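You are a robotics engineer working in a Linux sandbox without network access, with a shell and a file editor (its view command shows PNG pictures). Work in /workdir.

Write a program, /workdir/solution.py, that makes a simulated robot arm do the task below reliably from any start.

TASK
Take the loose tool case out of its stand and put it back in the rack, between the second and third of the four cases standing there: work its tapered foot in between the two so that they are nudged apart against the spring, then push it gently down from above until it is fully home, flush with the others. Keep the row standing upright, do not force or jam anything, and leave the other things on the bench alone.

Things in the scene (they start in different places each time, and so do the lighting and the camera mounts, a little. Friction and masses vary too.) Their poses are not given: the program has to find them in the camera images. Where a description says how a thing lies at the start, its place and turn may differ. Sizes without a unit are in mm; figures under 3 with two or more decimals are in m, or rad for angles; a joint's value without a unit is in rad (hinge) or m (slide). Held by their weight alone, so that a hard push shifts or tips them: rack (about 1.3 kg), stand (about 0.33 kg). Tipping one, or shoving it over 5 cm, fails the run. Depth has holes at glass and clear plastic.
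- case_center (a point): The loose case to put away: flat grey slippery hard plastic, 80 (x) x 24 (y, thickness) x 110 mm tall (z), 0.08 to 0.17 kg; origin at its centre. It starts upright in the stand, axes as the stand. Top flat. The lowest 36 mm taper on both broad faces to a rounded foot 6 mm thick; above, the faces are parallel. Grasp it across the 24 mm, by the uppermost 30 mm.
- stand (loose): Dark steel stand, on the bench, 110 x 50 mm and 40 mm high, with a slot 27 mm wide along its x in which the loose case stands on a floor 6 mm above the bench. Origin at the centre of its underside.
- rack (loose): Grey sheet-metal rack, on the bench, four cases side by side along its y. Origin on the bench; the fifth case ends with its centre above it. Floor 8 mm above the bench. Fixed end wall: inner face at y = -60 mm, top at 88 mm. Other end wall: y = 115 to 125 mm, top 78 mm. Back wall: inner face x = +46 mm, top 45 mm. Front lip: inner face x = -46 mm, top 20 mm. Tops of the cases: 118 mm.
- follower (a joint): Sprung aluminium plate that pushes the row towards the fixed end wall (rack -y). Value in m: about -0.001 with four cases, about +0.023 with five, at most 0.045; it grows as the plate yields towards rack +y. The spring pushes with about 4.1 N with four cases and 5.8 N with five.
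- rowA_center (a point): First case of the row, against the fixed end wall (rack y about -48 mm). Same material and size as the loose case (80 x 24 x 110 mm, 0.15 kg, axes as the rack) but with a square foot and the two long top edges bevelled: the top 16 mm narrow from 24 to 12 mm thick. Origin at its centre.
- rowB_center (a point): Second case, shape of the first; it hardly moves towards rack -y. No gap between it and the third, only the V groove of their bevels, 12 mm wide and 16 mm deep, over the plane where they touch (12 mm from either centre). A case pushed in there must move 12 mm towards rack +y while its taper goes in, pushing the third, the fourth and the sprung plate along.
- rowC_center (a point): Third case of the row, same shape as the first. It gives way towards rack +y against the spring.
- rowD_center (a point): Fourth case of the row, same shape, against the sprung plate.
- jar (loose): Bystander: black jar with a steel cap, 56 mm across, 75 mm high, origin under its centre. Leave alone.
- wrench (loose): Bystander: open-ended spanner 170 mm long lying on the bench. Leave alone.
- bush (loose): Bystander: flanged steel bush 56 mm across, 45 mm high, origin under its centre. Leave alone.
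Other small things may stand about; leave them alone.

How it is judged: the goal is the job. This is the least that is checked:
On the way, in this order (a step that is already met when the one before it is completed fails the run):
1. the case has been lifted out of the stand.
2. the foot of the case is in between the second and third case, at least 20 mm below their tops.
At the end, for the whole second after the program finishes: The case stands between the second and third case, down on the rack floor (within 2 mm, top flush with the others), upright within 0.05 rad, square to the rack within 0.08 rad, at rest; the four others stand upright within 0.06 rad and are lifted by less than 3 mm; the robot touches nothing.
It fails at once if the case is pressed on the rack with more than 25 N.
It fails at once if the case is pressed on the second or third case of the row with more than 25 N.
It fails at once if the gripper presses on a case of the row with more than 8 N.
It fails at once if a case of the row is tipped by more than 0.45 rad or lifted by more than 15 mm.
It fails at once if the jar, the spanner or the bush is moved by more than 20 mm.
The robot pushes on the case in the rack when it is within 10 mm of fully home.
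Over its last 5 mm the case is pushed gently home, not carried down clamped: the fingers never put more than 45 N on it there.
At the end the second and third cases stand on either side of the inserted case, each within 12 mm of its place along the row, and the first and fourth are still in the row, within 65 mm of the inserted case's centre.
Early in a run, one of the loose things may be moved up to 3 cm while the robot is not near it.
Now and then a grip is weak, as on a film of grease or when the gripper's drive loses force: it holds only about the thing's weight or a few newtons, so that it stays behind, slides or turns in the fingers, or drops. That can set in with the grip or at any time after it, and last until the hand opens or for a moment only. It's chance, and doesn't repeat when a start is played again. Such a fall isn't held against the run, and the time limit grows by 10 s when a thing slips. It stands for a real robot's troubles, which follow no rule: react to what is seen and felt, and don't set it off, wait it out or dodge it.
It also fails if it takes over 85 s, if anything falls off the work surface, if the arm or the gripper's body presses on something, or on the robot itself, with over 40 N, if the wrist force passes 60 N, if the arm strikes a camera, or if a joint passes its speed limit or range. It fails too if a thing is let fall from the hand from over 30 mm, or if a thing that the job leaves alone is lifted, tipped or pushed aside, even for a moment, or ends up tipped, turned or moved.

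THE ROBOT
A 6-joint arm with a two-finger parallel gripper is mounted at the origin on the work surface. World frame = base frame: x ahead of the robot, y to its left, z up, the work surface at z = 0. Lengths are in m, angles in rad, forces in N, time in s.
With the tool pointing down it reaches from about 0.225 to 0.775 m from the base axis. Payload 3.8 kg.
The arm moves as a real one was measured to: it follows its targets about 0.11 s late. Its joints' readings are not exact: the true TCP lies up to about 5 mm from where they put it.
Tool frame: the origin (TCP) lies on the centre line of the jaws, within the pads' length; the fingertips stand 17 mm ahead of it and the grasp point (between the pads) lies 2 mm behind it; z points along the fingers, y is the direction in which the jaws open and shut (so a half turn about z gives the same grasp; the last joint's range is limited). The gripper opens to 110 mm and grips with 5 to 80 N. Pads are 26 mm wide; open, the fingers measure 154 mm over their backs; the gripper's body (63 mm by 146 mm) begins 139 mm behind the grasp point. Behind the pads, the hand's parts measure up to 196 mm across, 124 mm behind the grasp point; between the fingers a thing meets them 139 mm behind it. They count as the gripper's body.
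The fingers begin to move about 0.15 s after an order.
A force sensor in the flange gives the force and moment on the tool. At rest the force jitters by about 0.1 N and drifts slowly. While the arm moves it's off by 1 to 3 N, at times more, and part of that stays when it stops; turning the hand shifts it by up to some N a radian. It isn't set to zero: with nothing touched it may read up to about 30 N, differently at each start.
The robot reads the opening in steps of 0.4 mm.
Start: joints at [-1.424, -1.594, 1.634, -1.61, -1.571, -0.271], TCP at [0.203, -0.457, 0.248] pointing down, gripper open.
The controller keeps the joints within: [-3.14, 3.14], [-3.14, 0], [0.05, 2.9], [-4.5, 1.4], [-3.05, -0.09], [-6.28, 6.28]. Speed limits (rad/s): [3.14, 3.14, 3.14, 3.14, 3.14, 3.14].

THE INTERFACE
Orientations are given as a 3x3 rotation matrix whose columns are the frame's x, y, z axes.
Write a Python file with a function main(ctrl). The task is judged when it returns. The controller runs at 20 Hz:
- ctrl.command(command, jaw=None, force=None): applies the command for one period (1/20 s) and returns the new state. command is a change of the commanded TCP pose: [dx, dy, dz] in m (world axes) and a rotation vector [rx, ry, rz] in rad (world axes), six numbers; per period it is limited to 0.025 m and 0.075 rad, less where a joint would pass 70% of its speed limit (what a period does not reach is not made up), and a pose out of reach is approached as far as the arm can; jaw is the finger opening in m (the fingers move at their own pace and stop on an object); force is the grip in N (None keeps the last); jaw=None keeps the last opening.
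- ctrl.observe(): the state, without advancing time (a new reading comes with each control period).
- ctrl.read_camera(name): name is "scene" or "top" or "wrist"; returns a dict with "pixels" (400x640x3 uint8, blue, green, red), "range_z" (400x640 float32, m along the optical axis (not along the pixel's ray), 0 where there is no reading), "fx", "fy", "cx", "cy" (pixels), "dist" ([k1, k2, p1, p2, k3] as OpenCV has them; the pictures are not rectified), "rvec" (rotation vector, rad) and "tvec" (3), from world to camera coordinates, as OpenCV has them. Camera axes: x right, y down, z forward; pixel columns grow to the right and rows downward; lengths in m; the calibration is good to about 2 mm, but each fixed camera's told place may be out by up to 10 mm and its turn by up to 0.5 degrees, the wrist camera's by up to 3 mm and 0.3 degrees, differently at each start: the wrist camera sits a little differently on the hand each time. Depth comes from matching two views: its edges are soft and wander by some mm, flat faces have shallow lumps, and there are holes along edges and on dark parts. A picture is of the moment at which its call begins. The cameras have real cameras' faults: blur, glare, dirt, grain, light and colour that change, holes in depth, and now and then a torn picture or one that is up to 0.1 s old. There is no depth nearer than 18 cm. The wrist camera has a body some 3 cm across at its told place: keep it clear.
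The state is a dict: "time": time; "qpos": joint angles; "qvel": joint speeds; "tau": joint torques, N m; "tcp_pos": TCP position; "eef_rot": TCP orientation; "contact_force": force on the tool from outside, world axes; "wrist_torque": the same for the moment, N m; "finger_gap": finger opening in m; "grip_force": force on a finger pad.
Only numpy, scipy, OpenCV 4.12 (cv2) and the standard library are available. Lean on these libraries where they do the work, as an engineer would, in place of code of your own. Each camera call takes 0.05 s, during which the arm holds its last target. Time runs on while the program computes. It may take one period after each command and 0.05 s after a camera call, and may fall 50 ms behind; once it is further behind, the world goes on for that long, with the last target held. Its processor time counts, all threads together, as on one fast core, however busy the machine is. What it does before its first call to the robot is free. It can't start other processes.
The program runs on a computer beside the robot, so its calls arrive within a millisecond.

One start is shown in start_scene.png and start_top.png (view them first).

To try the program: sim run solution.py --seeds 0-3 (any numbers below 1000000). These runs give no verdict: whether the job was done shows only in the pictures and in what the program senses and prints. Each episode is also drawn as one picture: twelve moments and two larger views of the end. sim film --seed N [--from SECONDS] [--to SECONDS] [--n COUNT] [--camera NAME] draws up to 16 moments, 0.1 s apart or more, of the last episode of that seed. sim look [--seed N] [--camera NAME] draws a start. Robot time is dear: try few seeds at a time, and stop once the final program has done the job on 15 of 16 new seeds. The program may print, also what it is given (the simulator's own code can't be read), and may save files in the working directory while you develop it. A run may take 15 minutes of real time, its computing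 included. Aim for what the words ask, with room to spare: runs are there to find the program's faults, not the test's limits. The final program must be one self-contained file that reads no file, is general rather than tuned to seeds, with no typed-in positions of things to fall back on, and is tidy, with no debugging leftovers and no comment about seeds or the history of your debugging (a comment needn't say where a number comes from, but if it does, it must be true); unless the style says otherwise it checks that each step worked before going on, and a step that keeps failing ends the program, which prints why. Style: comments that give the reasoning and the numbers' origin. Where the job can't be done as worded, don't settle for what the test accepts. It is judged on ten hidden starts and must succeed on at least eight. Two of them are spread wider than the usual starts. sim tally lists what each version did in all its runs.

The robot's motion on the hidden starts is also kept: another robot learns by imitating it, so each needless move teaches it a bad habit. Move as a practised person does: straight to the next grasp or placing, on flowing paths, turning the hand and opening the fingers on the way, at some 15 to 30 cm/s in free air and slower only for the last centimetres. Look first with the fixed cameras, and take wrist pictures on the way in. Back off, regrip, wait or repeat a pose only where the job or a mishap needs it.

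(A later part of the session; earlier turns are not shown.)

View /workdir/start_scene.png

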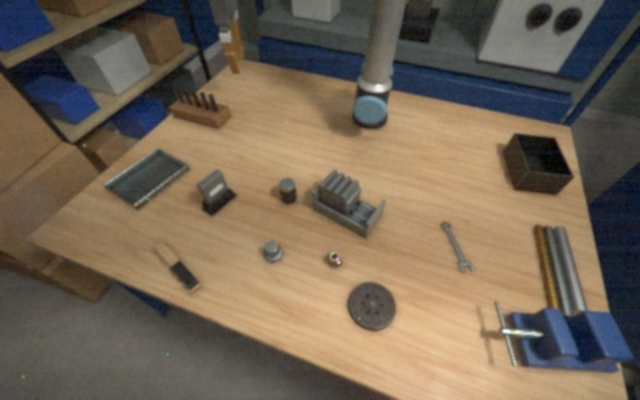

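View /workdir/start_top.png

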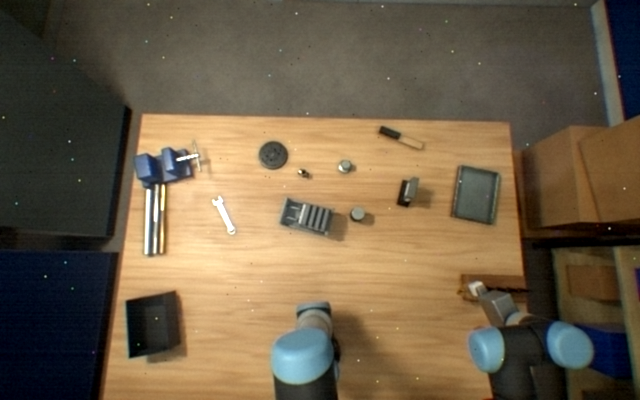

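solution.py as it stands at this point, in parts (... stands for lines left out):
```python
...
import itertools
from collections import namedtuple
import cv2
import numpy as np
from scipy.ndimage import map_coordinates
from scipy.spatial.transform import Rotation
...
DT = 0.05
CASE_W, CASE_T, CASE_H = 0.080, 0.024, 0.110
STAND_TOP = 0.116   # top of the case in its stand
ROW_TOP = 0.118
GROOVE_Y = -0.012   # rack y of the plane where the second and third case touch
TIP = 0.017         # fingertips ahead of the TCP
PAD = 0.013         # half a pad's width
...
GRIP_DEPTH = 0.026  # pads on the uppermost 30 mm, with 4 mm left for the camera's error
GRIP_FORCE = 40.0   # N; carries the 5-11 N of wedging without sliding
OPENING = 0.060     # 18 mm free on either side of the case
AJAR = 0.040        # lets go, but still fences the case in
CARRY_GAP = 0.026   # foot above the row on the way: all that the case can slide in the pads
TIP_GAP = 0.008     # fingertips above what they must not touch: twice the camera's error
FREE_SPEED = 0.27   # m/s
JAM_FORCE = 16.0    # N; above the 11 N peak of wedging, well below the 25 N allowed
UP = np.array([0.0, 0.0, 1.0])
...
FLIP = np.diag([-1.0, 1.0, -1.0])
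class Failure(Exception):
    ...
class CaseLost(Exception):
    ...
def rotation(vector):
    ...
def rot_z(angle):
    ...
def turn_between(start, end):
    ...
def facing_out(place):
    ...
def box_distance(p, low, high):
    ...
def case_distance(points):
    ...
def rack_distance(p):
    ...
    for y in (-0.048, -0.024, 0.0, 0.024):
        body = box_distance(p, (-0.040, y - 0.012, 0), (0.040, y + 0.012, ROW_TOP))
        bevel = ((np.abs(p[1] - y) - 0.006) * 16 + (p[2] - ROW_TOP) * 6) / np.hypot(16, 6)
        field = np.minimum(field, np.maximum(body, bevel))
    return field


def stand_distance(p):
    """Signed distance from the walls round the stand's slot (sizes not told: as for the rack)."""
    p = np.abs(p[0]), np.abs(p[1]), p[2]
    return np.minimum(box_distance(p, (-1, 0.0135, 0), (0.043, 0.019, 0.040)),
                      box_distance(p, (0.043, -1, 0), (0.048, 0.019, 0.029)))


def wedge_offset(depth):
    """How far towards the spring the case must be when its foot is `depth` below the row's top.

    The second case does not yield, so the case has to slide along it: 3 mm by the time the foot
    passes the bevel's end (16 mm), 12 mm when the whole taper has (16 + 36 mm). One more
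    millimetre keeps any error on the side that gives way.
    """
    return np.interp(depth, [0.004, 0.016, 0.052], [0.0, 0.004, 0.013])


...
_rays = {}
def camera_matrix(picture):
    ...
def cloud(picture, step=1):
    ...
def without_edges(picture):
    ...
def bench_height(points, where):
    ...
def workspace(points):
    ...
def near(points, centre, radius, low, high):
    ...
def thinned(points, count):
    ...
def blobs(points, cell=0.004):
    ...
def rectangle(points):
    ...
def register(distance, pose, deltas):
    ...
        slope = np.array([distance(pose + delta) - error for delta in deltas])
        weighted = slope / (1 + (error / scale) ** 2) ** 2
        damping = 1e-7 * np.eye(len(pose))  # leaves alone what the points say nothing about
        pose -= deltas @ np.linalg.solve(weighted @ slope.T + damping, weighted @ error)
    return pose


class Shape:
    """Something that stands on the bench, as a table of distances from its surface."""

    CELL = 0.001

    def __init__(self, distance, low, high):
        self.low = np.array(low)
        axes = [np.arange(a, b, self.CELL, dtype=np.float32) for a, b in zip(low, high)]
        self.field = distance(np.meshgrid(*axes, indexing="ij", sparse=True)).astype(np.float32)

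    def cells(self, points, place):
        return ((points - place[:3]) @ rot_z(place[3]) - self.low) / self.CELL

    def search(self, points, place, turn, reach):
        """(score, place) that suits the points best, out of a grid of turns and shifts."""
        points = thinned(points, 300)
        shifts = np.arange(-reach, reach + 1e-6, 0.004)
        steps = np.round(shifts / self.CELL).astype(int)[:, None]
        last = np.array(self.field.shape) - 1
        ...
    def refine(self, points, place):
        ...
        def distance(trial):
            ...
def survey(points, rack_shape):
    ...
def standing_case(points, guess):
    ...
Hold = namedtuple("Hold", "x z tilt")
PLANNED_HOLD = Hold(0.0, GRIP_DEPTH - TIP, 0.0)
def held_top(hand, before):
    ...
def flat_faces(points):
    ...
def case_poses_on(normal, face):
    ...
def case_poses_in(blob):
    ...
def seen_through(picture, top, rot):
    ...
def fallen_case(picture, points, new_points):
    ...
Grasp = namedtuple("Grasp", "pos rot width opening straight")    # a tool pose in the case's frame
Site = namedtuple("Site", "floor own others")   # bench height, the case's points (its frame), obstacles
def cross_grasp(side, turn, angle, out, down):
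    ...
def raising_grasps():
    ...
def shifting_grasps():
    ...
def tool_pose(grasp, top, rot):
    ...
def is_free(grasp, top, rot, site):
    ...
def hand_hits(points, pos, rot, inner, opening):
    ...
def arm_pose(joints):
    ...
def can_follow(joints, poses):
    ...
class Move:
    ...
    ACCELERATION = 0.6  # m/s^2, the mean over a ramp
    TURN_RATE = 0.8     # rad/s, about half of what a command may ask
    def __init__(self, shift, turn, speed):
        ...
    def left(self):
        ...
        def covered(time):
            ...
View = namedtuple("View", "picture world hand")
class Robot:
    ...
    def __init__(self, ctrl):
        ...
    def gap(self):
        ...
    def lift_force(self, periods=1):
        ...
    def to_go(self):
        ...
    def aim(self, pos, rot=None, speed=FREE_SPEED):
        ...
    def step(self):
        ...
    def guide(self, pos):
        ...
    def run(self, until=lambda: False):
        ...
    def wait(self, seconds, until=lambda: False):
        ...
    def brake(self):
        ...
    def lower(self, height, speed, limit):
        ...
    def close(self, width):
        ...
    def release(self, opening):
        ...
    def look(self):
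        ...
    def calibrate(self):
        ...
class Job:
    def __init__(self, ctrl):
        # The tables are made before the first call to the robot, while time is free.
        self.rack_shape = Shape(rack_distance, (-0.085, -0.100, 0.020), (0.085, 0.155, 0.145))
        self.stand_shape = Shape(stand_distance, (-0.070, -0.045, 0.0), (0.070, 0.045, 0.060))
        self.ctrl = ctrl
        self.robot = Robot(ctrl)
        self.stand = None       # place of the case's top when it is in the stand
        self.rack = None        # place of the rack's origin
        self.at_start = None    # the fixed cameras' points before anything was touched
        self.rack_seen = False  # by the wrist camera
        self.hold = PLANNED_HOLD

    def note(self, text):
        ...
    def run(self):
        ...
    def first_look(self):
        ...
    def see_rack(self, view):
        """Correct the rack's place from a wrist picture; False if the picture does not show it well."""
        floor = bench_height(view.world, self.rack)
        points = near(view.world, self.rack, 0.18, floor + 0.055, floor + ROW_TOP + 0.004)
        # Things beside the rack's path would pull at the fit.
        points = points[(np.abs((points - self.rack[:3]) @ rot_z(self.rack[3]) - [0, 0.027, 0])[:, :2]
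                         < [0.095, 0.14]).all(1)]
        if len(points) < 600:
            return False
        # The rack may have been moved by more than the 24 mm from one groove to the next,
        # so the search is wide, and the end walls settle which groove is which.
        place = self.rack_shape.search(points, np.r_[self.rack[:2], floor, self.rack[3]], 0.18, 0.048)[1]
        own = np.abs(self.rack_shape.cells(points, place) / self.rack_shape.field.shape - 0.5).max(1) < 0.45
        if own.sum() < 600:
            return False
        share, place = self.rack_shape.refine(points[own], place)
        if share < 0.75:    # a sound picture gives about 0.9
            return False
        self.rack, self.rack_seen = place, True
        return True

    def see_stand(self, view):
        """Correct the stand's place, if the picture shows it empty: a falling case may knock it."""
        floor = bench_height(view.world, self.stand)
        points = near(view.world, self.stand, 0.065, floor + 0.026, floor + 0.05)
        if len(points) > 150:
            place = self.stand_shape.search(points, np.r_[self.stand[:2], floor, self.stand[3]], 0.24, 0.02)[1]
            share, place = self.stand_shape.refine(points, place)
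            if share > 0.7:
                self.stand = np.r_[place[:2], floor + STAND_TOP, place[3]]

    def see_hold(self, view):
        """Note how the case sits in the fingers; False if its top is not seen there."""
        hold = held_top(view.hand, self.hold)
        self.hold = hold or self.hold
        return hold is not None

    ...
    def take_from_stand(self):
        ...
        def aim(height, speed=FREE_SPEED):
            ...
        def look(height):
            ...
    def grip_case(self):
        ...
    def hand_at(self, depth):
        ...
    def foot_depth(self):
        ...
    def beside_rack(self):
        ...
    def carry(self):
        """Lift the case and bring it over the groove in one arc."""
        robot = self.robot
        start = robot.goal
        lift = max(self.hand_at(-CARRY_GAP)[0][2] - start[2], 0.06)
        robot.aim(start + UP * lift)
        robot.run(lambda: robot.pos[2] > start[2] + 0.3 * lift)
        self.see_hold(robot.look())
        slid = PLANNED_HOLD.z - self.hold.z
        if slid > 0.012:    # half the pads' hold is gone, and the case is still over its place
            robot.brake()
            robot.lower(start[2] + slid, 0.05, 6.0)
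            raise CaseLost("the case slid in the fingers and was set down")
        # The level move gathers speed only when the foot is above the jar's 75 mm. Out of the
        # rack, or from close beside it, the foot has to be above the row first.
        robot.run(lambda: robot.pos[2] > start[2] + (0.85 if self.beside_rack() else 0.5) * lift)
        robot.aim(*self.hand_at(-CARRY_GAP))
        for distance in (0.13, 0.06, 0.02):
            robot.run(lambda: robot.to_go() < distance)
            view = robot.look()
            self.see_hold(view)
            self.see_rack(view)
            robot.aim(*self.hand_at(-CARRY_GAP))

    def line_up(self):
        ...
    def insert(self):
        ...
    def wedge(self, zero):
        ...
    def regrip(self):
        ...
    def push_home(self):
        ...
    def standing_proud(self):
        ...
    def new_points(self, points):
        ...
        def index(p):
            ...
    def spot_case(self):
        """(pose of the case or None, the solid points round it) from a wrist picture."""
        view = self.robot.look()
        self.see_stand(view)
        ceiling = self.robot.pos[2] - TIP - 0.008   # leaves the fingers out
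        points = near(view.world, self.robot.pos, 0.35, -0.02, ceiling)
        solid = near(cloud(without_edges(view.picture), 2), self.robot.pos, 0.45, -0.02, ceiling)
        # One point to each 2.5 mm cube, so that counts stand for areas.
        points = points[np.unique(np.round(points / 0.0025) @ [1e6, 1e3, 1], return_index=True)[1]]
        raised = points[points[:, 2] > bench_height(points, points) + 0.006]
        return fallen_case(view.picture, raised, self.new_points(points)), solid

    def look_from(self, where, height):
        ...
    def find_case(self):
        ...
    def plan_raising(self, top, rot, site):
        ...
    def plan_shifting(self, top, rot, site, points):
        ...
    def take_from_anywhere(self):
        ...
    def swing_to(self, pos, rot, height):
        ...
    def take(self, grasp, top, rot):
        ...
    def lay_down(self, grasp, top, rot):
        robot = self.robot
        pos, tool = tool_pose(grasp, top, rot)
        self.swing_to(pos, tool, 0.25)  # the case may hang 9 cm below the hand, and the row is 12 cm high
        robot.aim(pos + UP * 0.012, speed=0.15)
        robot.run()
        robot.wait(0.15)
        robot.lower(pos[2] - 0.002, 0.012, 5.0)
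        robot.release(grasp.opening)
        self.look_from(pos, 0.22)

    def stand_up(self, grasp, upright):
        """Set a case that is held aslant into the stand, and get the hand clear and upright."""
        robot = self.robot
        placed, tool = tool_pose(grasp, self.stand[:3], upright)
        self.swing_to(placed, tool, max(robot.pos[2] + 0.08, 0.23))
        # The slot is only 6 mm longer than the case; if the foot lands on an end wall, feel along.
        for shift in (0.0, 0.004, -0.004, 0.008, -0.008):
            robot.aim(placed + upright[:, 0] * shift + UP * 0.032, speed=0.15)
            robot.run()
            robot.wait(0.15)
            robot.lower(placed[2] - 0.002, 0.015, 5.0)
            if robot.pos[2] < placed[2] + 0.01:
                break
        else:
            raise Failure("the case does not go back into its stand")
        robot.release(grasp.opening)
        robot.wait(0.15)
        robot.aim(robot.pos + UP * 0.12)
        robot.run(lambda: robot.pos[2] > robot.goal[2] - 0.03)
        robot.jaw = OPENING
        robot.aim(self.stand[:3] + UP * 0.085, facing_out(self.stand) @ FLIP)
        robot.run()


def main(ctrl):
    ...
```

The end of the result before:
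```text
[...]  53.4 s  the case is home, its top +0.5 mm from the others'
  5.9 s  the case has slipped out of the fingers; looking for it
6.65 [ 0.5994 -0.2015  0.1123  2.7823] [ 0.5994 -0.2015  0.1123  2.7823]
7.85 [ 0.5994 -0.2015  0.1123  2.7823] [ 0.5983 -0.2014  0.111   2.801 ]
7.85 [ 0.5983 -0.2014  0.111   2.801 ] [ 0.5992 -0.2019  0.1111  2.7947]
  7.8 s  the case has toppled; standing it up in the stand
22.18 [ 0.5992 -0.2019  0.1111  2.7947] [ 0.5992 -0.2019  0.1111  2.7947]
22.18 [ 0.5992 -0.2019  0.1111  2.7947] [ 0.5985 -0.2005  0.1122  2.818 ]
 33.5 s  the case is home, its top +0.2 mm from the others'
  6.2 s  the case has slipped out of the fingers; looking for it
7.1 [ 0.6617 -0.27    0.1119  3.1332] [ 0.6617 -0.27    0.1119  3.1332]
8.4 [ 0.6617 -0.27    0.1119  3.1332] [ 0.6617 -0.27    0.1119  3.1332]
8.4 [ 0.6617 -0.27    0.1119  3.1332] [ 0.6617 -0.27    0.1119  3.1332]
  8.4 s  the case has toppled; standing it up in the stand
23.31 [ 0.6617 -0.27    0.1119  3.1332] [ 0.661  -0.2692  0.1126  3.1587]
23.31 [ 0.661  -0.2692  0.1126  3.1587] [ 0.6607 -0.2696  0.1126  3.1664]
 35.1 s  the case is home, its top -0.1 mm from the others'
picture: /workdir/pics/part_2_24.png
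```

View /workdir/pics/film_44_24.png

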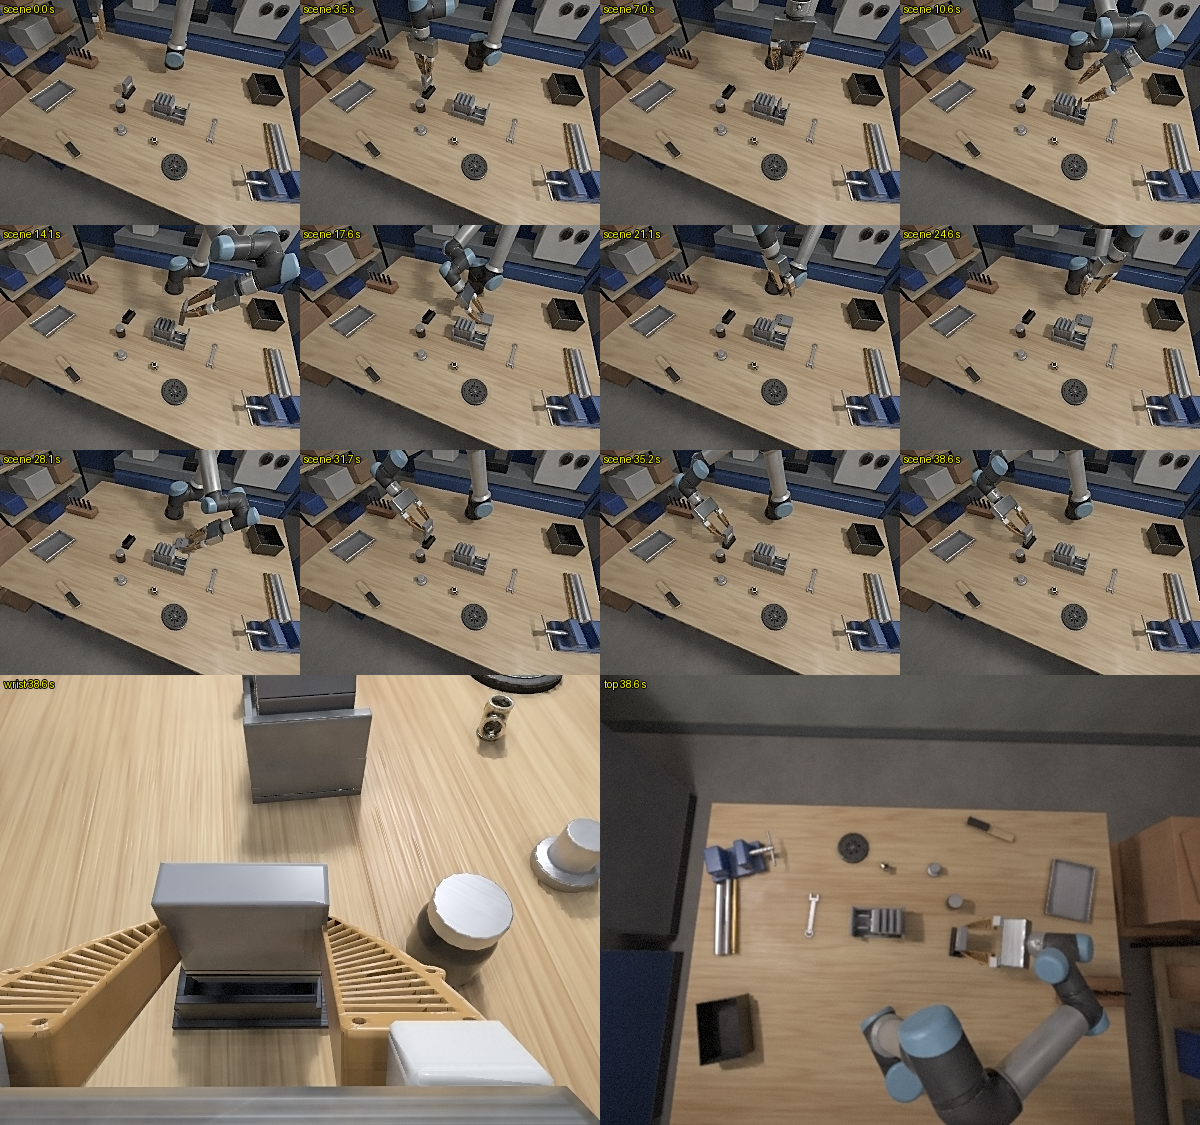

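```bash
cd /workdir; python3 - <<'E'
s=open('solution.py').read()
def rep(a,b):
    global s
    assert s.count(a)==1,a
    s=s.replace(a,b)
def cut(a,b):
    global s
    s=s[:s.index(a)]+s[s.index(b)]*0+s[s.index(b):]
cut("def stand_distance","def wedge_offset")
cut("    def see_stand","    def see_hold")
rep("        self.see_stand(view)\n","")
rep("        self.stand_shape = Shape(stand_distance, (-0.070, -0.045, 0.0), (0.070, 0.045, 0.060))\n","")
rep("# The tables are made","# The table is made")
rep("shift + UP * 0.032,","shift + UP * 0.038,")
rep("if robot.pos[2] < placed[2] + 0.01:","if robot.pos[2] < placed[2] + 0.017:")
rep("        # The slot is only 6 mm longer than the case; if the foot lands on an end wall, feel along.\n",
"        # Depth pictures show the slot only some 6 mm longer than the case. If the foot lands on\n        # an end wall, which stops it 23 mm early, feel along.\n")
rep("robot.lower(pos[2] - 0.002, 0.012, 5.0)","robot.lower(pos[2] - 0.002, 0.008, 5.0)")
rep('''class Shape:
    """Something that stands on the bench, as a table of distances from its surface."""

    CELL = 0.001

    def __init__(self, distance, low, high):
        self.low = np.array(low)
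        axes = [np.arange(a, b, self.CELL, dtype=np.float32) for a, b in zip(low, high)]
        self.field = distance(np.meshgrid(*axes, indexing="ij", sparse=True)).astype(np.float32)

    def cells(self, points, place):
        return ((points - place[:3]) @ rot_z(place[3]) - self.low) / self.CELL
''','''class RackShape:
    """The rack and its row as a table of distances from their surface, for fitting to points."""

    LOW, HIGH, CELL = np.array([-0.085, -0.100, 0.020]), np.array([0.085, 0.155, 0.145]), 0.001

    def __init__(self):
        axes = [np.arange(a, b, self.CELL, dtype=np.float32) for a, b in zip(self.LOW, self.HIGH)]
        self.field = rack_distance(np.meshgrid(*axes, indexing="ij", sparse=True)).astype(np.float32)

    def cells(self, points, place):
        return ((points - place[:3]) @ rot_z(place[3]) - self.LOW) / self.CELL
''')
rep("Shape(rack_distance, (-0.085, -0.100, 0.020), (0.085, 0.155, 0.145))","RackShape()")
rep('''def near(''','''def over_rack(points, place, margin):
    """The points above the rack's outline (108 x 195 mm), widened by a margin."""
    x, y, _ = ((points - place[:3]) @ rot_z(place[3])).T
    return points[(np.abs(x) < 0.054 + margin) & (y > -0.070 - margin) & (y < 0.125 + margin)]


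def near(''')
a=s.index("        points = near(view.world, self.rack, 0.18");b=s.index("        if share < 0.75")
s=s[:a]+'''        points = near(view.world, self.rack, 0.2, floor + 0.055, floor + ROW_TOP + 0.004)
        points = over_rack(points, self.rack, 0.045)
        if len(points) < 600:
            return False
        # The rack may have been moved by more than the 24 mm from one groove to the next,
        # so the search is wide, and the end walls settle which groove is which.
        place = self.rack_shape.search(points, np.r_[self.rack[:2], floor, self.rack[3]], 0.18, 0.048)[1]
        points = over_rack(points, place, 0.008)    # a jar beside it must not count against the fit
        if len(points) < 600:
            return False
        share, place = self.rack_shape.refine(points, place)
'''+s[b:]
open('solution.py','w').write(s)
E
cat solution.py dev/rec.py > dev/x.py; sim run dev/x.py --seeds 25-28; cd dev; cat > sp.py <<'E'
import pickle,numpy as np,cv2,sys
T=[]
for r in sys.argv[1:]:
    log,_=pickle.load(open(f'r{r}.pkl','rb'));t=np.array([l[3]['time'] for l in log]);p=np.array([l[3]['tcp_pos'] for l in log]);F=np.array([l[3]['contact_force'] for l in log])
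    v=np.linalg.norm(np.diff(p,axis=0),axis=1)/np.diff(t);G=np.full((300,1400,3),255,np.uint8);G[::100]=200;G[:,::100]=200
    for x,y,c in((t[1:],v*800,(255,0,0)),(t,(p[:,2]-.05)*1200,(0,150,0)),(t,(F[:,2]-F[100,2])*10+40,(0,0,255))):
        cv2.polylines(G,[np.c_[x*100,299-y].astype(np.int32)],False,c)
    T.append(G)
cv2.imwrite('a.png',np.vstack(T))
E
python3 sp.py 32 33 34 35
```

View /workdir/dev/a.png

```text
seed 25: ran (13.75 s)
  peaks (forces smoothed over 0.04 s; joint_speed as a share of its limit): {'wrist_N': 11.83, 'joint_speed': 0.21}
  printed:
     12.4 s  the case is home, its top -0.1 mm from the others'
    saved 32
seed 26: ran (13.75 s)
  peaks (forces smoothed over 0.04 s; joint_speed as a share of its limit): {'wrist_N': 11.06, 'joint_speed': 0.24}
  printed:
     12.4 s  the case is home, its top +0.1 mm from the others'
    saved 33
seed 27: ran (17.17 s, 0.07 s of it while the program computed)
  peaks (forces smoothed over 0.04 s; joint_speed as a share of its limit): {'wrist_N': 10.16, 'joint_speed': 0.2}
  printed:
      4.0 s  the case has slipped out of the fingers; looking for it
     15.8 s  the case is home, its top +0.0 mm from the others'
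    saved 35
seed 28: ran (14.0 s)
  peaks (forces smoothed over 0.04 s; joint_speed as a share of its limit): {'wrist_N': 12.13, 'joint_speed': 0.22}
  printed:
     12.7 s  the case is home, its top +0.1 mm from the others'
    saved 34
seed 25 drawn, picture: /workdir/pics/film_48_25.png
seed 26 drawn, picture: /workdir/pics/film_48_26.png
seed 27 drawn, picture: /workdir/pics/film_48_27.png
seed 28 drawn, picture: /workdir/pics/film_48_28.png
4 run
```

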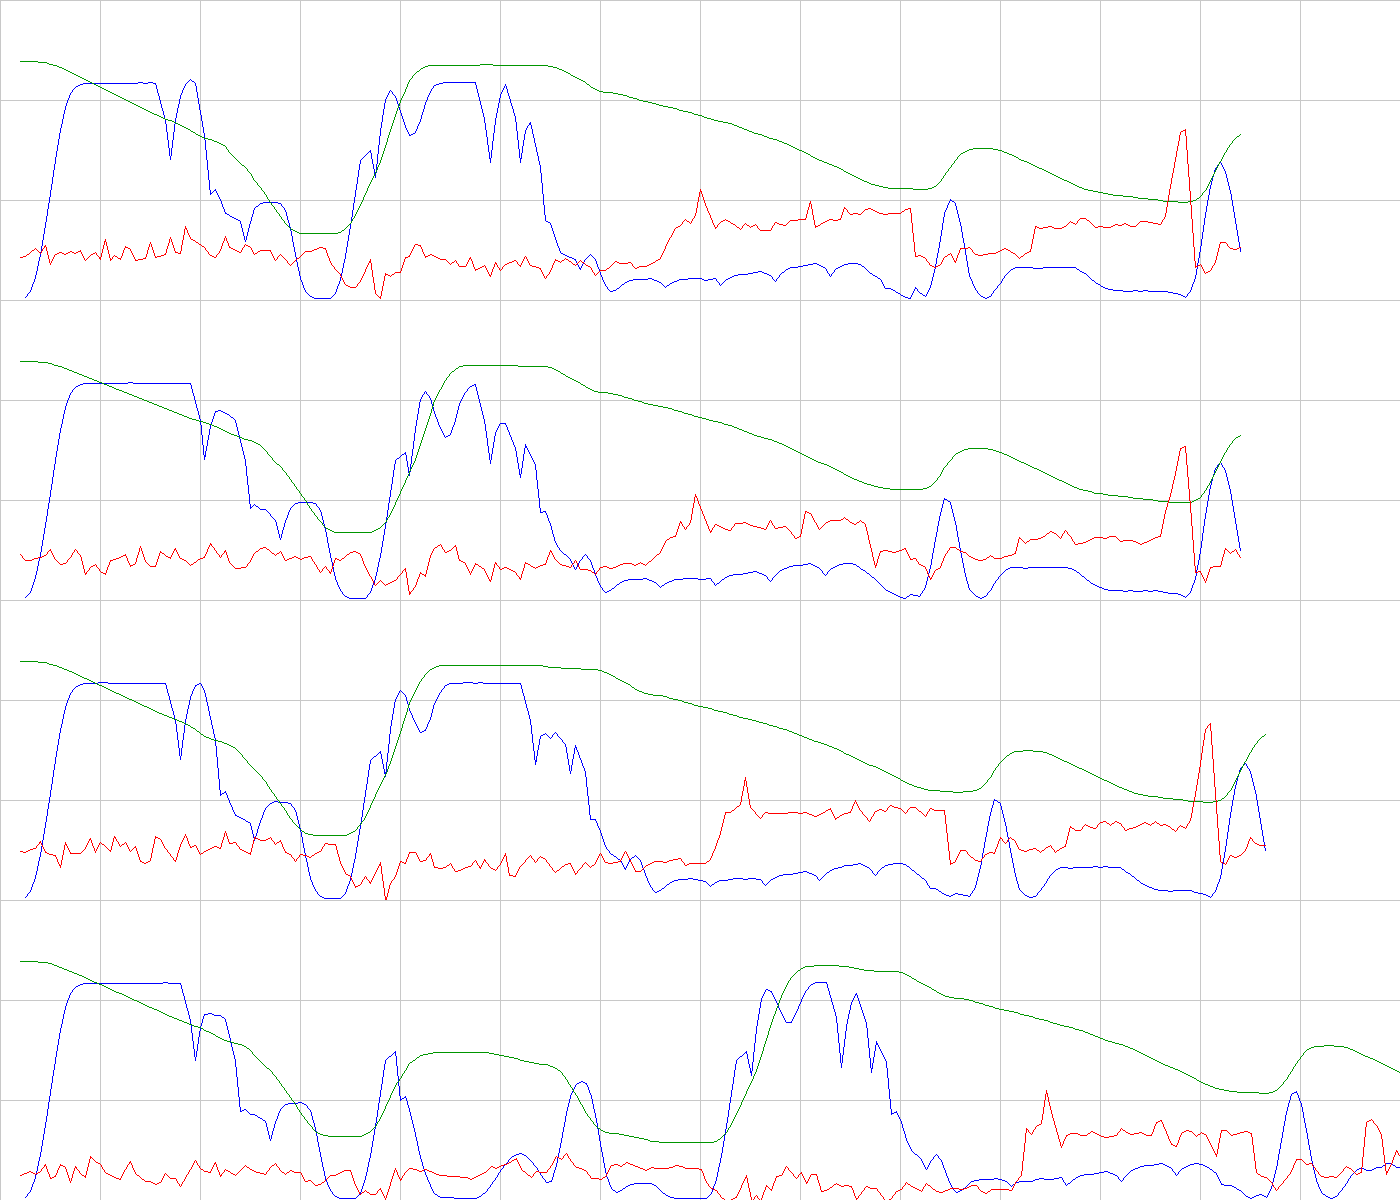

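```bash
cd /workdir; sed -i 's/for distance in (0.13, 0.06, 0.02):/for distance in (0.11, 0.025):/' solution.py; awk 'length>120{print FILENAME": "FNR}' solution.py; sed -n '/^class Job/,$p' solution.py; wc -l solution.py
```

```text
class Job:
    def __init__(self, ctrl):
        # The table is made before the first call to the robot, while time is free.
        self.rack_shape = RackShape()
        self.ctrl = ctrl
        self.robot = Robot(ctrl)
        self.stand = None       # place of the case's top when it is in the stand
        self.rack = None        # place of the rack's origin
        self.at_start = None    # the fixed cameras' points before anything was touched
        self.rack_seen = False  # by the wrist camera
        self.hold = PLANNED_HOLD

    def note(self, text):
        print(f"{self.robot.state['time']:5.1f} s  {text}")

    def run(self):
        self.first_look()
        fetch = self.take_from_stand
        for _ in range(5):
            try:
                fetch()
                self.carry()
                self.insert()
                break
            except CaseLost as reason:
                self.note(f"{reason}; looking for it")
                fetch = self.take_from_anywhere
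        else:
            raise Failure("the case was lost five times")
        self.push_home()

    # ------------------------------------------------------------------------ looking

    def first_look(self):
        self.robot.calibrate()
        cases, racks = [], []
        for _ in range(4):
            clouds = [workspace(cloud(self.ctrl.read_camera(name))) for name in ("scene", "top")]
            for points in clouds:
                new_cases, new_racks = survey(points, self.rack_shape)
                cases, racks = cases + new_cases, racks + new_racks
            if cases and racks:
                self.stand, self.rack = (max(found, key=lambda f: f[0])[1] for found in (cases, racks))
                self.at_start = np.vstack(clouds)
                return
        raise Failure(f"the fixed cameras do not show the {'rack' if cases else 'loose case'}")

    def see_rack(self, view):
        """Correct the rack's place from a wrist picture; False if the picture does not show it well."""
        floor = bench_height(view.world, self.rack)
        points = near(view.world, self.rack, 0.2, floor + 0.055, floor + ROW_TOP + 0.004)
        points = over_rack(points, self.rack, 0.045)
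        if len(points) < 600:
            return False
        # The rack may have been moved by more than the 24 mm from one groove to the next,
        # so the search is wide, and the end walls settle which groove is which.
        place = self.rack_shape.search(points, np.r_[self.rack[:2], floor, self.rack[3]], 0.18, 0.048)[1]
        points = over_rack(points, place, 0.008)    # a jar beside it must not count against the fit
        if len(points) < 600:
            return False
        share, place = self.rack_shape.refine(points, place)
        if share < 0.75:    # a sound picture gives about 0.9
            return False
        self.rack, self.rack_seen = place, True
        return True

    def see_hold(self, view):
        """Note how the case sits in the fingers; False if its top is not seen there."""
        hold = held_top(view.hand, self.hold)
        self.hold = hold or self.hold
        return hold is not None

    # ------------------------------------------------------------------------ the plain course

    def take_from_stand(self):
        robot = self.robot
        robot.jaw = OPENING

        def aim(height, speed=FREE_SPEED):
            robot.aim(self.stand[:3] + UP * height, facing_out(self.stand) @ FLIP, speed)

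        def look(height):
            place = standing_case(robot.look().world, self.stand)
            if place is not None:
                self.stand = place
                aim(height)
            return place is not None

        hover, down = 0.065, TIP - GRIP_DEPTH
        aim(hover)
        robot.run(lambda: robot.to_go() < 0.12)
        look(hover)
        robot.run(lambda: robot.to_go() < 0.025)
        if not any(look(hover) for _ in range(3)):
            raise CaseLost("the wrist camera does not show the case in its stand")
        robot.run(lambda: robot.to_go() < 0.02)     # a large correction has to be over first
        aim(down, 0.12)
        robot.run(lambda: robot.pos[2] < self.stand[2] + 0.05)
        look(down)
        # The fingers start 0.15 s after the order, by when the arm has arrived.
        robot.run(lambda: robot.pos[2] < robot.goal[2] + 0.001)
        self.grip_case()

    def grip_case(self):
        self.robot.close(CASE_T)
        self.hold = PLANNED_HOLD    # until a picture says better

    def hand_at(self, depth):
        """Tool pose that has the case upright in the groove, its foot `depth` below the row's top."""
        top = self.rack[:3] + rot_z(self.rack[3]) @ [0, GROOVE_Y + wedge_offset(depth), ROW_TOP - depth + CASE_H]
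        hand = facing_out(self.rack) @ rotation([0, self.hold.tilt, 0])
        return top - hand @ [self.hold.x, 0, self.hold.z], hand @ FLIP

    def foot_depth(self):
        return self.hand_at(0.0)[0][2] - self.robot.pos[2]

    def beside_rack(self):
        return np.linalg.norm(self.robot.pos[:2] - self.rack[:2]) < 0.15

    def carry(self):
        """Lift the case and bring it over the groove in one arc."""
        robot = self.robot
        start = robot.goal
        lift = max(self.hand_at(-CARRY_GAP)[0][2] - start[2], 0.06)
        robot.aim(start + UP * lift)
        robot.run(lambda: robot.pos[2] > start[2] + 0.3 * lift)
        self.see_hold(robot.look())
        slid = PLANNED_HOLD.z - self.hold.z
        if slid > 0.012:    # half the pads' hold is gone, and the case is still over its place
            robot.brake()
            robot.lower(start[2] + slid, 0.05, 6.0)
            raise CaseLost("the case slid in the fingers and was set down")
        # The level move gathers speed only when the foot is above the jar's 75 mm. Out of the
        # rack, or from close beside it, the foot has to be above the row first.
        robot.run(lambda: robot.pos[2] > start[2] + (0.85 if self.beside_rack() else 0.5) * lift)
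        robot.aim(*self.hand_at(-CARRY_GAP))
        for distance in (0.11, 0.025):
            robot.run(lambda: robot.to_go() < distance)
            view = robot.look()
            self.see_hold(view)
            self.see_rack(view)
            robot.aim(*self.hand_at(-CARRY_GAP))

    def line_up(self):
        """Come down to 5 mm over the groove, correcting by a last picture on the way."""
        robot = self.robot
        robot.run(lambda: robot.to_go() < 0.012)
        robot.aim(*self.hand_at(-0.005), speed=0.06)
        robot.run(lambda: robot.pos[2] < robot.goal[2] + 0.012)
        for _ in range(4):
            view = robot.look()
            if self.see_hold(view) & self.see_rack(view):
                break
            robot.wait(0.1)
        if not self.rack_seen:  # the fixed cameras alone cannot tell one groove from the next
            raise Failure("the wrist camera does not show the rack clearly")
        robot.aim(*self.hand_at(-0.005))
        robot.run()

    def insert(self):
        robot = self.robot
        self.line_up()
        zero = robot.lift_force(4)
        for _ in range(6):
            outcome = self.wedge(zero)
            if outcome == "in":
                return
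            if outcome == "slid":
                self.note("the case slides in the fingers; gripping it anew")
                self.regrip()
            else:
                self.note("the case sticks; backing off")
                robot.aim(robot.pos + UP * (self.foot_depth() + CARRY_GAP), speed=0.08)
                robot.run()
                self.line_up()
                zero = robot.lift_force(4)
        raise Failure("the case does not go in between the second and third")

    def wedge(self, zero):
        """Work the case down until the fingertips near the row. Returns "in", "slid" or "stuck"."""
        robot, first = self.robot, self.hold
        end = self.rack[2] + ROW_TOP + TIP + TIP_GAP
        along_row = rot_z(self.rack[3])[:, 1]
        offset, lowest = wedge_offset(self.foot_depth()), first.z
        speed, unseen, since_look, last = 0.0, 0, 0, False
        while not last:
            depth, left = self.foot_depth(), max(robot.pos[2] - end, 0.0)
            # Slow until the foot has parted the two; the last term brakes for the end.
            speed = min(speed + 0.008, np.interp(depth, [0.015, 0.05], [0.025, 0.045]), np.sqrt(0.2 * left))
            down, last = min(speed * DT, left), speed * DT >= left
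            aside = np.clip(wedge_offset(depth + down) - offset, 0.0, 0.001)
            offset += aside
            robot.guide(robot.pos - UP * down + along_row * aside)
            if robot.lift_force() - zero > JAM_FORCE:
                robot.guide(robot.state["tcp_pos"])
                return "stuck"
            # Sliding in the pads feels just like sliding into the row, so it has to be seen.
            since_look += 1
            doubt = unseen or robot.state["grip_force"] < 0.8 * GRIP_FORCE or self.hold.z > lowest + 0.002
            if since_look >= (4 if doubt else 10) or last:
                since_look = 0
                # A top that has risen far is too near the camera to have a depth.
                unseen = 0 if self.see_hold(robot.look()) else unseen + 1
                lowest = min(lowest, self.hold.z)
                if (unseen > 1 or self.hold.z > lowest + 0.008 or abs(self.hold.tilt - first.tilt) > 0.06
                        or abs(self.hold.x - first.x) > 0.005):
                    return "slid"
        return "in"

    def regrip(self):
        """With the case standing in the groove, open a little and take it by its top again."""
        robot = self.robot
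        robot.release(AJAR)
        for _ in range(4):
            if self.see_hold(robot.look()):
                break
            robot.aim(robot.pos + UP * 0.012)
            robot.run()
        else:
            raise CaseLost("the case is no longer between the fingers")
        hand = robot.rot @ FLIP
        robot.aim(robot.pos + hand @ [self.hold.x, 0, self.hold.z - PLANNED_HOLD.z])
        robot.aim(np.r_[robot.goal[:2], max(robot.goal[2], self.rack[2] + ROW_TOP + TIP + TIP_GAP)])
        robot.run()
        self.grip_case()
        self.see_hold(robot.look())
        robot.aim(*self.hand_at(self.foot_depth()), speed=0.03)
        robot.run()

    def push_home(self):
        """Let go, and press the case down with the fingertips side by side on its top."""
        robot = self.robot
        proud = CASE_H - self.foot_depth()
        robot.release(AJAR)
        for limit in (8.0, 12.0, 15.0):     # N; sliding in takes 2-3 N, so 8 N mean the floor
            home = self.rack[:3] + UP * (ROW_TOP + TIP)
            robot.aim(home + UP * (proud + TIP_GAP), facing_out(self.rack) @ FLIP, 0.15)
            robot.run(lambda: robot.pos[2] > robot.goal[2] - 0.006)
            robot.jaw, robot.grip = 0.002, 10.0
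            robot.run()
            robot.wait(1.0, lambda: robot.gap < 0.012)
            zero, speed = robot.lift_force(3), 0.0
            # The floor's height is known to 4 mm. Against it the force grows by some 5 N a
            # millimetre, so at 10 mm/s the arm's lag adds about 5 N to the limit.
            while robot.lift_force() - zero < limit and robot.pos[2] > home[2] - 0.009:
                speed = min(speed + 0.01, np.interp(robot.pos[2] - home[2], [0.004, 0.012], [0.010, 0.040]))
                robot.guide(robot.pos - UP * speed * DT)
            robot.aim(robot.pos + UP * 0.06, speed=0.18)
            robot.run()
            proud = self.standing_proud()
            if proud < 0.0012:  # 2 mm are allowed; the depth's lumps are some 0.5 mm
                self.note(f"the case is home, its top {proud * 1000:+.1f} mm from the others'")
                return
            self.note(f"the case stands {proud * 1000:.1f} mm proud; pushing again")
        raise Failure("the case does not go fully home")

    def standing_proud(self):
        """Height of the inserted case's top over those of its two neighbours."""
        for _ in range(4):
            view = self.robot.look()
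            points = view.world[view.hand[:, 2] < -TIP - 0.005]
            x, y, z = ((points - self.rack[:3]) @ rot_z(self.rack[3])).T
            row = (np.abs(x) < 0.032) & (z > ROW_TOP - 0.02)
            tops = [z[row & (np.abs(y - middle) < 0.003)] for middle in (-CASE_T, 0.0, CASE_T)]
            if min(map(len, tops)) >= 10:
                second, own, third = map(np.median, tops)
                if abs(second - third) > 0.003 or own < min(second, third) - 0.003:
                    raise Failure("the row does not stand level round the case")
                return own - (second + third) / 2
        raise Failure("the wrist camera does not show whether the case is flush")

    # ------------------------------------------------------------------------ after a fall

    def new_points(self, points):
        """The points that are clearly higher than anything that stood near them at the start."""
        cell, size = 0.005, 400

        def index(p):
            return tuple(np.clip(p[:, :2] / cell + size / 2, 0, size - 1).astype(int).T)

        before = self.at_start[self.at_start[:, 2] < 0.16]  # higher up was the robot itself
        # Where the case stood, only the stand counts.
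        before = before[(before[:, 2] < 0.04) | (np.linalg.norm(before[:, :2] - self.stand[:2], axis=1) > 0.065)]
        heights = np.zeros((size, size), np.float32)
        np.maximum.at(heights, index(before), before[:, 2])
        heights = cv2.dilate(heights, np.ones((5, 5), np.uint8))    # for the fixed cameras' error
        return points[points[:, 2] - bench_height(points, points) > heights[index(points)] + 0.009]

    def spot_case(self):
        """(pose of the case or None, the solid points round it) from a wrist picture."""
        view = self.robot.look()
        ceiling = self.robot.pos[2] - TIP - 0.008   # leaves the fingers out
        points = near(view.world, self.robot.pos, 0.35, -0.02, ceiling)
        solid = near(cloud(without_edges(view.picture), 2), self.robot.pos, 0.45, -0.02, ceiling)
        # One point to each 2.5 mm cube, so that counts stand for areas.
        points = points[np.unique(np.round(points / 0.0025) @ [1e6, 1e3, 1], return_index=True)[1]]
        raised = points[points[:, 2] > bench_height(points, points) + 0.006]
        return fallen_case(view.picture, raised, self.new_points(points)), solid

    def look_from(self, where, height):
        """Bring the hand, pointing down, to where its camera is over a spot."""
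        robot = self.robot
        radius, heading = np.hypot(*where[:2]), np.arctan2(where[1], where[0])
        pos = rot_z(heading) @ [np.clip(radius - 0.06, 0.28, 0.7), 0, height]
        self.swing_to(pos, rot_z(heading) @ FLIP, height)
        robot.run()
        robot.wait(0.1)

    def find_case(self):
        """Pose of the case at rest, seen from close by, and the points round it."""
        robot, last, looked_at, tried = self.robot, None, None, 0
        for _ in range(10):
            pose, points = self.spot_case()
            if pose is None:
                # Not under the hand: go to whatever is new in a fixed camera's picture.
                scene = workspace(cloud(self.ctrl.read_camera(("scene", "top")[tried % 2])))
                found = blobs(self.new_points(scene[scene[:, 2] < 0.16]))
                self.look_from(found[min(tried // 2, len(found) - 1)].mean(0) if found else robot.pos, 0.3)
                looked_at, tried = None, tried + 1
            else:
                middle = pose[0] - pose[1][:, 2] * CASE_H / 2
                # A standing case shows between the fingers; a lying one is partly hidden by them.
                shows = pose[1][2, 2] > 0.9 and np.linalg.norm((middle - robot.pos)[:2]) < 0.06
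                if not shows and (looked_at is None or np.linalg.norm(middle - looked_at) > 0.04):
                    self.look_from(middle, max(0.22, pose[0][2] + 0.08))
                    looked_at, pose = middle, None
                elif last is not None and np.linalg.norm(pose[0] - last[0]) < 0.004:
                    return pose, points
            last = pose
        raise Failure("the fallen case is not to be found")

    def plan_raising(self, top, rot, site):
        """(a grasp that is free and within reach, the case's turn in the stand), or None."""
        robot, plans = self.robot, []
        for rank, grasp in enumerate(raising_grasps()):
            if not is_free(grasp, top, rot, site):
                continue
            pos, tool = tool_pose(grasp, top, rot)
            for upright in (rot_z(self.stand[3]), rot_z(self.stand[3] + np.pi)):
                if grasp.straight:
                    onward = [self.hand_at(-CARRY_GAP)]
                else:
                    onward = [tool_pose(grasp, self.stand[:3] + UP * height, upright) for height in (0.14, 0)]
                turning = sum(np.linalg.norm(turn_between(tool, other)) for other in (robot.rot, onward[0][1]))
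                path = [(pos + UP * 0.15, tool), (pos, tool), (pos + UP * 0.15, tool)] + onward
                plans.append((0.1 * rank + turning - 10 * grasp.straight, grasp, upright, path))
        for _, grasp, upright, path in sorted(plans, key=lambda plan: plan[0]):
            if can_follow(robot.state["qpos"], path):
                return grasp, upright
        return None

    def plan_shifting(self, top, rot, site, points):
        """(a grasp, a pose in the open in which the case can be laid and then raised), or None."""
        robot = self.robot
        grasps = [grasp for grasp in shifting_grasps() if is_free(grasp, top, rot, site)]
        grasps.sort(key=lambda grasp: np.linalg.norm(turn_between(robot.rot, rot @ grasp.rot)) > 2.0)
        steps = np.mgrid[-0.2:0.21:0.04, -0.2:0.21:0.04].reshape(2, -1).T
        spots = (top - rot[:, 2] * CASE_H / 2)[:2] + steps[np.argsort(np.linalg.norm(steps, axis=1))]
        # Open means seen, and empty as far out as the case and the open fingers reach.
        spots = [spot for spot in spots if len(near(site.others, spot, 0.09, -1, 1)) < 5
                 and len(near(points, spot, 0.09, -1, 1)) > 2500]
        for grasp, spot, turn in itertools.product(grasps[:4], spots[:3], (0, 0.8, -0.8, 1.6, -1.6, 2.4, -2.4)):
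            face = np.sign(grasp.pos[1]) * UP   # the broad face on the hand's side comes to lie uppermost
            x = rot_z(np.arctan2(rot[1, 0], rot[0, 0]) + turn)[:, 0]
            z = np.cross(x, face)
            laid = np.r_[spot, site.floor + CASE_T / 2] + z * CASE_H / 2, np.c_[x, face, z]
            path = [tool_pose(grasp, pose[0] + UP * height, pose[1])
                    for pose in ((top, rot), laid) for height in (0.15, 0, 0.15)]
            if is_free(grasp, *laid, site) and can_follow(robot.state["qpos"], path) and self.plan_raising(*laid, site):
                return grasp, laid
        return None

    def take_from_anywhere(self):
        """End with the case held by its top, wherever and however it has come to lie."""
        robot = self.robot
        self.hold, self.rack_seen = PLANNED_HOLD, False     # a falling case may knock the rack
        robot.holding = None
        robot.brake()
        robot.release(min(max(OPENING, robot.gap + 0.02), 0.11))
        # High enough to see a case that stands in the stand or, by the rack, on top of the row.
        clear = 0.055 + (ROW_TOP + CASE_H if self.beside_rack() else STAND_TOP)
        if robot.pos[2] < clear:
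            robot.aim(np.r_[robot.pos[:2], clear])
            robot.run()
        for _ in range(4):
            (top, rot), points = self.find_case()
            if rot[2, 2] > np.cos(0.1):     # so small a lean is as likely an error of the fit
                rot = rot_z(np.arctan2(rot[1, 0], rot[0, 0]))
            floor = bench_height(points, top)
            raised = points[points[:, 2] > floor + 0.004]
            local = (raised - top) @ rot
            site = Site(floor, local[case_distance(local) < 0.002], raised[case_distance(local) > 0.008])
            plan = self.plan_raising(top, rot, site)
            if plan and plan[0].straight:
                self.take(plan[0], top, rot)
                return
            if plan:
                self.note("the case has toppled; standing it up in the stand")
                self.stand_up(self.take(plan[0], top, rot), plan[1])
                continue
            plan = self.plan_shifting(top, rot, site, points)
            if plan is None:
                raise Failure("the case has fallen where the hand cannot get at it")
            self.note("the case cannot be raised as it lies; laying it in the open")
            self.lay_down(self.take(plan[0], top, rot), *plan[1])
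        raise Failure("the case does not stay upright in the stand")

    def swing_to(self, pos, rot, height):
        """Go to above a pose, at a height that clears everything on the bench while the hand turns."""
        robot = self.robot
        if robot.pos[2] < height - 0.03:
            robot.aim(np.r_[robot.goal[:2], height])
            robot.run(lambda: robot.pos[2] > height - 0.03)
        robot.aim(np.r_[pos[:2], height], rot)
        robot.run(lambda: all(move.left() < 0.03 for move in robot.moves))

    def take(self, grasp, top, rot):
        """Come down onto a grasp and close. Returns it as made: the bench may stop the hand early."""
        robot = self.robot
        pos, tool = tool_pose(grasp, top, rot)
        robot.jaw = grasp.opening
        self.swing_to(pos, tool, pos[2] + 0.065 if grasp.straight else max(pos[2] + 0.065, 0.18))
        robot.aim(pos + UP * 0.008, speed=0.15)
        robot.run()
        robot.lower(pos[2], 0.02, 8.0)
        robot.close(grasp.width)
        return grasp._replace(pos=rot.T @ (robot.pos - top))

    def lay_down(self, grasp, top, rot):
        robot = self.robot
        pos, tool = tool_pose(grasp, top, rot)
        self.swing_to(pos, tool, 0.25)  # the case may hang 9 cm below the hand, and the row is 12 cm high
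        robot.aim(pos + UP * 0.012, speed=0.15)
        robot.run()
        robot.wait(0.15)
        robot.lower(pos[2] - 0.002, 0.008, 5.0)
        robot.release(grasp.opening)
        self.look_from(pos, 0.22)

    def stand_up(self, grasp, upright):
        """Set a case that is held aslant into the stand, and get the hand clear and upright."""
        robot = self.robot
        placed, tool = tool_pose(grasp, self.stand[:3], upright)
        self.swing_to(placed, tool, max(robot.pos[2] + 0.08, 0.23))
        # Depth pictures show the slot only some 6 mm longer than the case. If the foot lands on
        # an end wall, which stops it 23 mm early, feel along.
        for shift in (0.0, 0.004, -0.004, 0.008, -0.008):
            robot.aim(placed + upright[:, 0] * shift + UP * 0.038, speed=0.15)
            robot.run()
            robot.wait(0.15)
            robot.lower(placed[2] - 0.002, 0.015, 5.0)
            if robot.pos[2] < placed[2] + 0.017:
                break
        else:
            raise Failure("the case does not go back into its stand")
        robot.release(grasp.opening)
        robot.wait(0.15)
        robot.aim(robot.pos + UP * 0.12)
        robot.run(lambda: robot.pos[2] > robot.goal[2] - 0.03)
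        robot.jaw = OPENING
        robot.aim(self.stand[:3] + UP * 0.085, facing_out(self.stand) @ FLIP)
        robot.run()


def main(ctrl):
    job = Job(ctrl)
    try:
        job.run()
    except Failure as reason:
        job.note(f"stopped: {reason}")
1121 solution.py
```

```bash
cd /workdir; python3 - <<'E'
s=open('solution.py').read()
s=s.replace('''            if is_free(grasp, *laid, site) and can_follow(robot.state["qpos"], path) and self.plan_raising(*laid, site):
''','''            if (is_free(grasp, *laid, site) and can_follow(robot.state["qpos"], path)
                    and self.plan_raising(*laid, site)):
''')
s=s.replace("sliding in takes 2-3 N, so 8 N mean the floor","sliding in takes 2-4 N, so 8 N mean the floor")
s=s.replace("    def lay_down(self, grasp, top, rot):\n",'    def lay_down(self, grasp, top, rot):\n        """Lay the held case flat on the bench, and rise to look at it again."""\n')
open('solution.py','w').write(s)
E
grep -nE "^(def|class) |^    def " solution.py | sed 's/(.*//' | awk '{print $NF}' | sort | uniq -d; wc -l solution.py; sim run solution.py --seeds 100-115
```

```text
__init__
run
1123 solution.py
seed 100: ran (13.95 s)
  peaks (forces smoothed over 0.04 s; joint_speed as a share of its limit): {'wrist_N': 11.9, 'joint_speed': 0.2}
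  printed:
     12.6 s  the case is home, its top -0.1 mm from the others'
seed 101: ran (13.55 s)
  peaks (forces smoothed over 0.04 s; joint_speed as a share of its limit): {'wrist_N': 10.16, 'joint_speed': 0.21}
  printed:
     12.2 s  the case is home, its top +0.1 mm from the others'
seed 102: ran (13.5 s)
  peaks (forces smoothed over 0.04 s; joint_speed as a share of its limit): {'wrist_N': 14.48, 'joint_speed': 0.2}
  printed:
     12.2 s  the case is home, its top +0.0 mm from the others'
seed 103: ran (13.65 s)
  peaks (forces smoothed over 0.04 s; joint_speed as a share of its limit): {'wrist_N': 12.12, 'joint_speed': 0.2}
  printed:
     12.3 s  the case is home, its top -0.1 mm from the others'
seed 104: ran (13.4 s)
  peaks (forces smoothed over 0.04 s; joint_speed as a share of its limit): {'wrist_N': 11.7, 'joint_speed': 0.2}
  printed:
     12.1 s  the case is home, its top -0.0 mm from the others'
seed 105: ran (13.8 s)
  peaks (forces smoothed over 0.04 s; joint_speed as a share of its limit): {'wrist_N': 11.68, 'joint_speed': 0.2}
  printed:
     12.4 s  the case is home, its top +0.1 mm from the others'
seed 106: ran (13.4 s)
  peaks (forces smoothed over 0.04 s; joint_speed as a share of its limit): {'wrist_N': 14.06, 'joint_speed': 0.21}
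  printed:
     12.1 s  the case is home, its top -0.2 mm from the others'
seed 107: ran (13.6 s)
  peaks (forces smoothed over 0.04 s; joint_speed as a share of its limit): {'wrist_N': 11.97, 'joint_speed': 0.2}
  printed:
     12.2 s  the case is home, its top +0.1 mm from the others'
seed 108: ran (13.5 s)
  peaks (forces smoothed over 0.04 s; joint_speed as a share of its limit): {'wrist_N': 11.86, 'joint_speed': 0.25}
  printed:
     12.2 s  the case is home, its top +0.2 mm from the others'
seed 109: ran (13.4 s)
  peaks (forces smoothed over 0.04 s; joint_speed as a share of its limit): {'wrist_N': 11.31, 'joint_speed': 0.27}
  printed:
     12.1 s  the case is home, its top -0.2 mm from the others'
seed 110: ran (14.75 s)
  peaks (forces smoothed over 0.04 s; joint_speed as a share of its limit): {'wrist_N': 9.6, 'joint_speed': 0.2}
  printed:
     13.4 s  the case is home, its top +0.1 mm from the others'
seed 111: ran (14.0 s)
  peaks (forces smoothed over 0.04 s; joint_speed as a share of its limit): {'wrist_N': 14.59, 'joint_speed': 0.2}
  printed:
     12.7 s  the case is home, its top -0.0 mm from the others'
seed 112: ran (13.9 s)
  peaks (forces smoothed over 0.04 s; joint_speed as a share of its limit): {'wrist_N': 10.06, 'joint_speed': 0.27}
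  printed:
     12.6 s  the case is home, its top -0.1 mm from the others'
seed 113: ran (14.15 s)
  peaks (forces smoothed over 0.04 s; joint_speed as a share of its limit): {'wrist_N': 16.51, 'joint_speed': 0.2}
  printed:
     12.8 s  the case is home, its top +0.2 mm from the others'
seed 114: ran (13.2 s)
  peaks (forces smoothed over 0.04 s; joint_speed as a share of its limit): {'wrist_N': 9.7, 'joint_speed': 0.2}
  printed:
     11.8 s  the case is home, its top +0.1 mm from the others'
seed 115: ran (13.4 s)
  peaks (forces smoothed over 0.04 s; joint_speed as a share of its limit): {'wrist_N': 11.48, 'joint_speed': 0.21}
  printed:
     12.1 s  the case is home, its top +0.2 mm from the others'
seed 100 drawn, picture: /workdir/pics/film_64_100.png
seed 101 drawn, picture: /workdir/pics/film_64_101.png
seed 102 drawn, picture: /workdir/pics/film_64_102.png
seed 103 drawn, picture: /workdir/pics/film_64_103.png
seed 104 drawn, picture: /workdir/pics/film_64_104.png
seed 105 drawn, picture: /workdir/pics/film_64_105.png
seed 106 drawn, picture: /workdir/pics/film_64_106.png
seed 107 drawn, picture: /workdir/pics/film_64_107.png
seed 108 drawn, picture: /workdir/pics/film_64_108.png
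seed 109 drawn, picture: /workdir/pics/film_64_109.png
seed 110 drawn, picture: /workdir/pics/film_64_110.png
seed 111 drawn, picture: /workdir/pics/film_64_111.png
seed 112 drawn, picture: /workdir/pics/film_64_112.png
seed 113 drawn, picture: /workdir/pics/film_64_113.png
seed 114 drawn, picture: /workdir/pics/film_64_114.png
seed 115 drawn, picture: /workdir/pics/film_64_115.png
16 run
```

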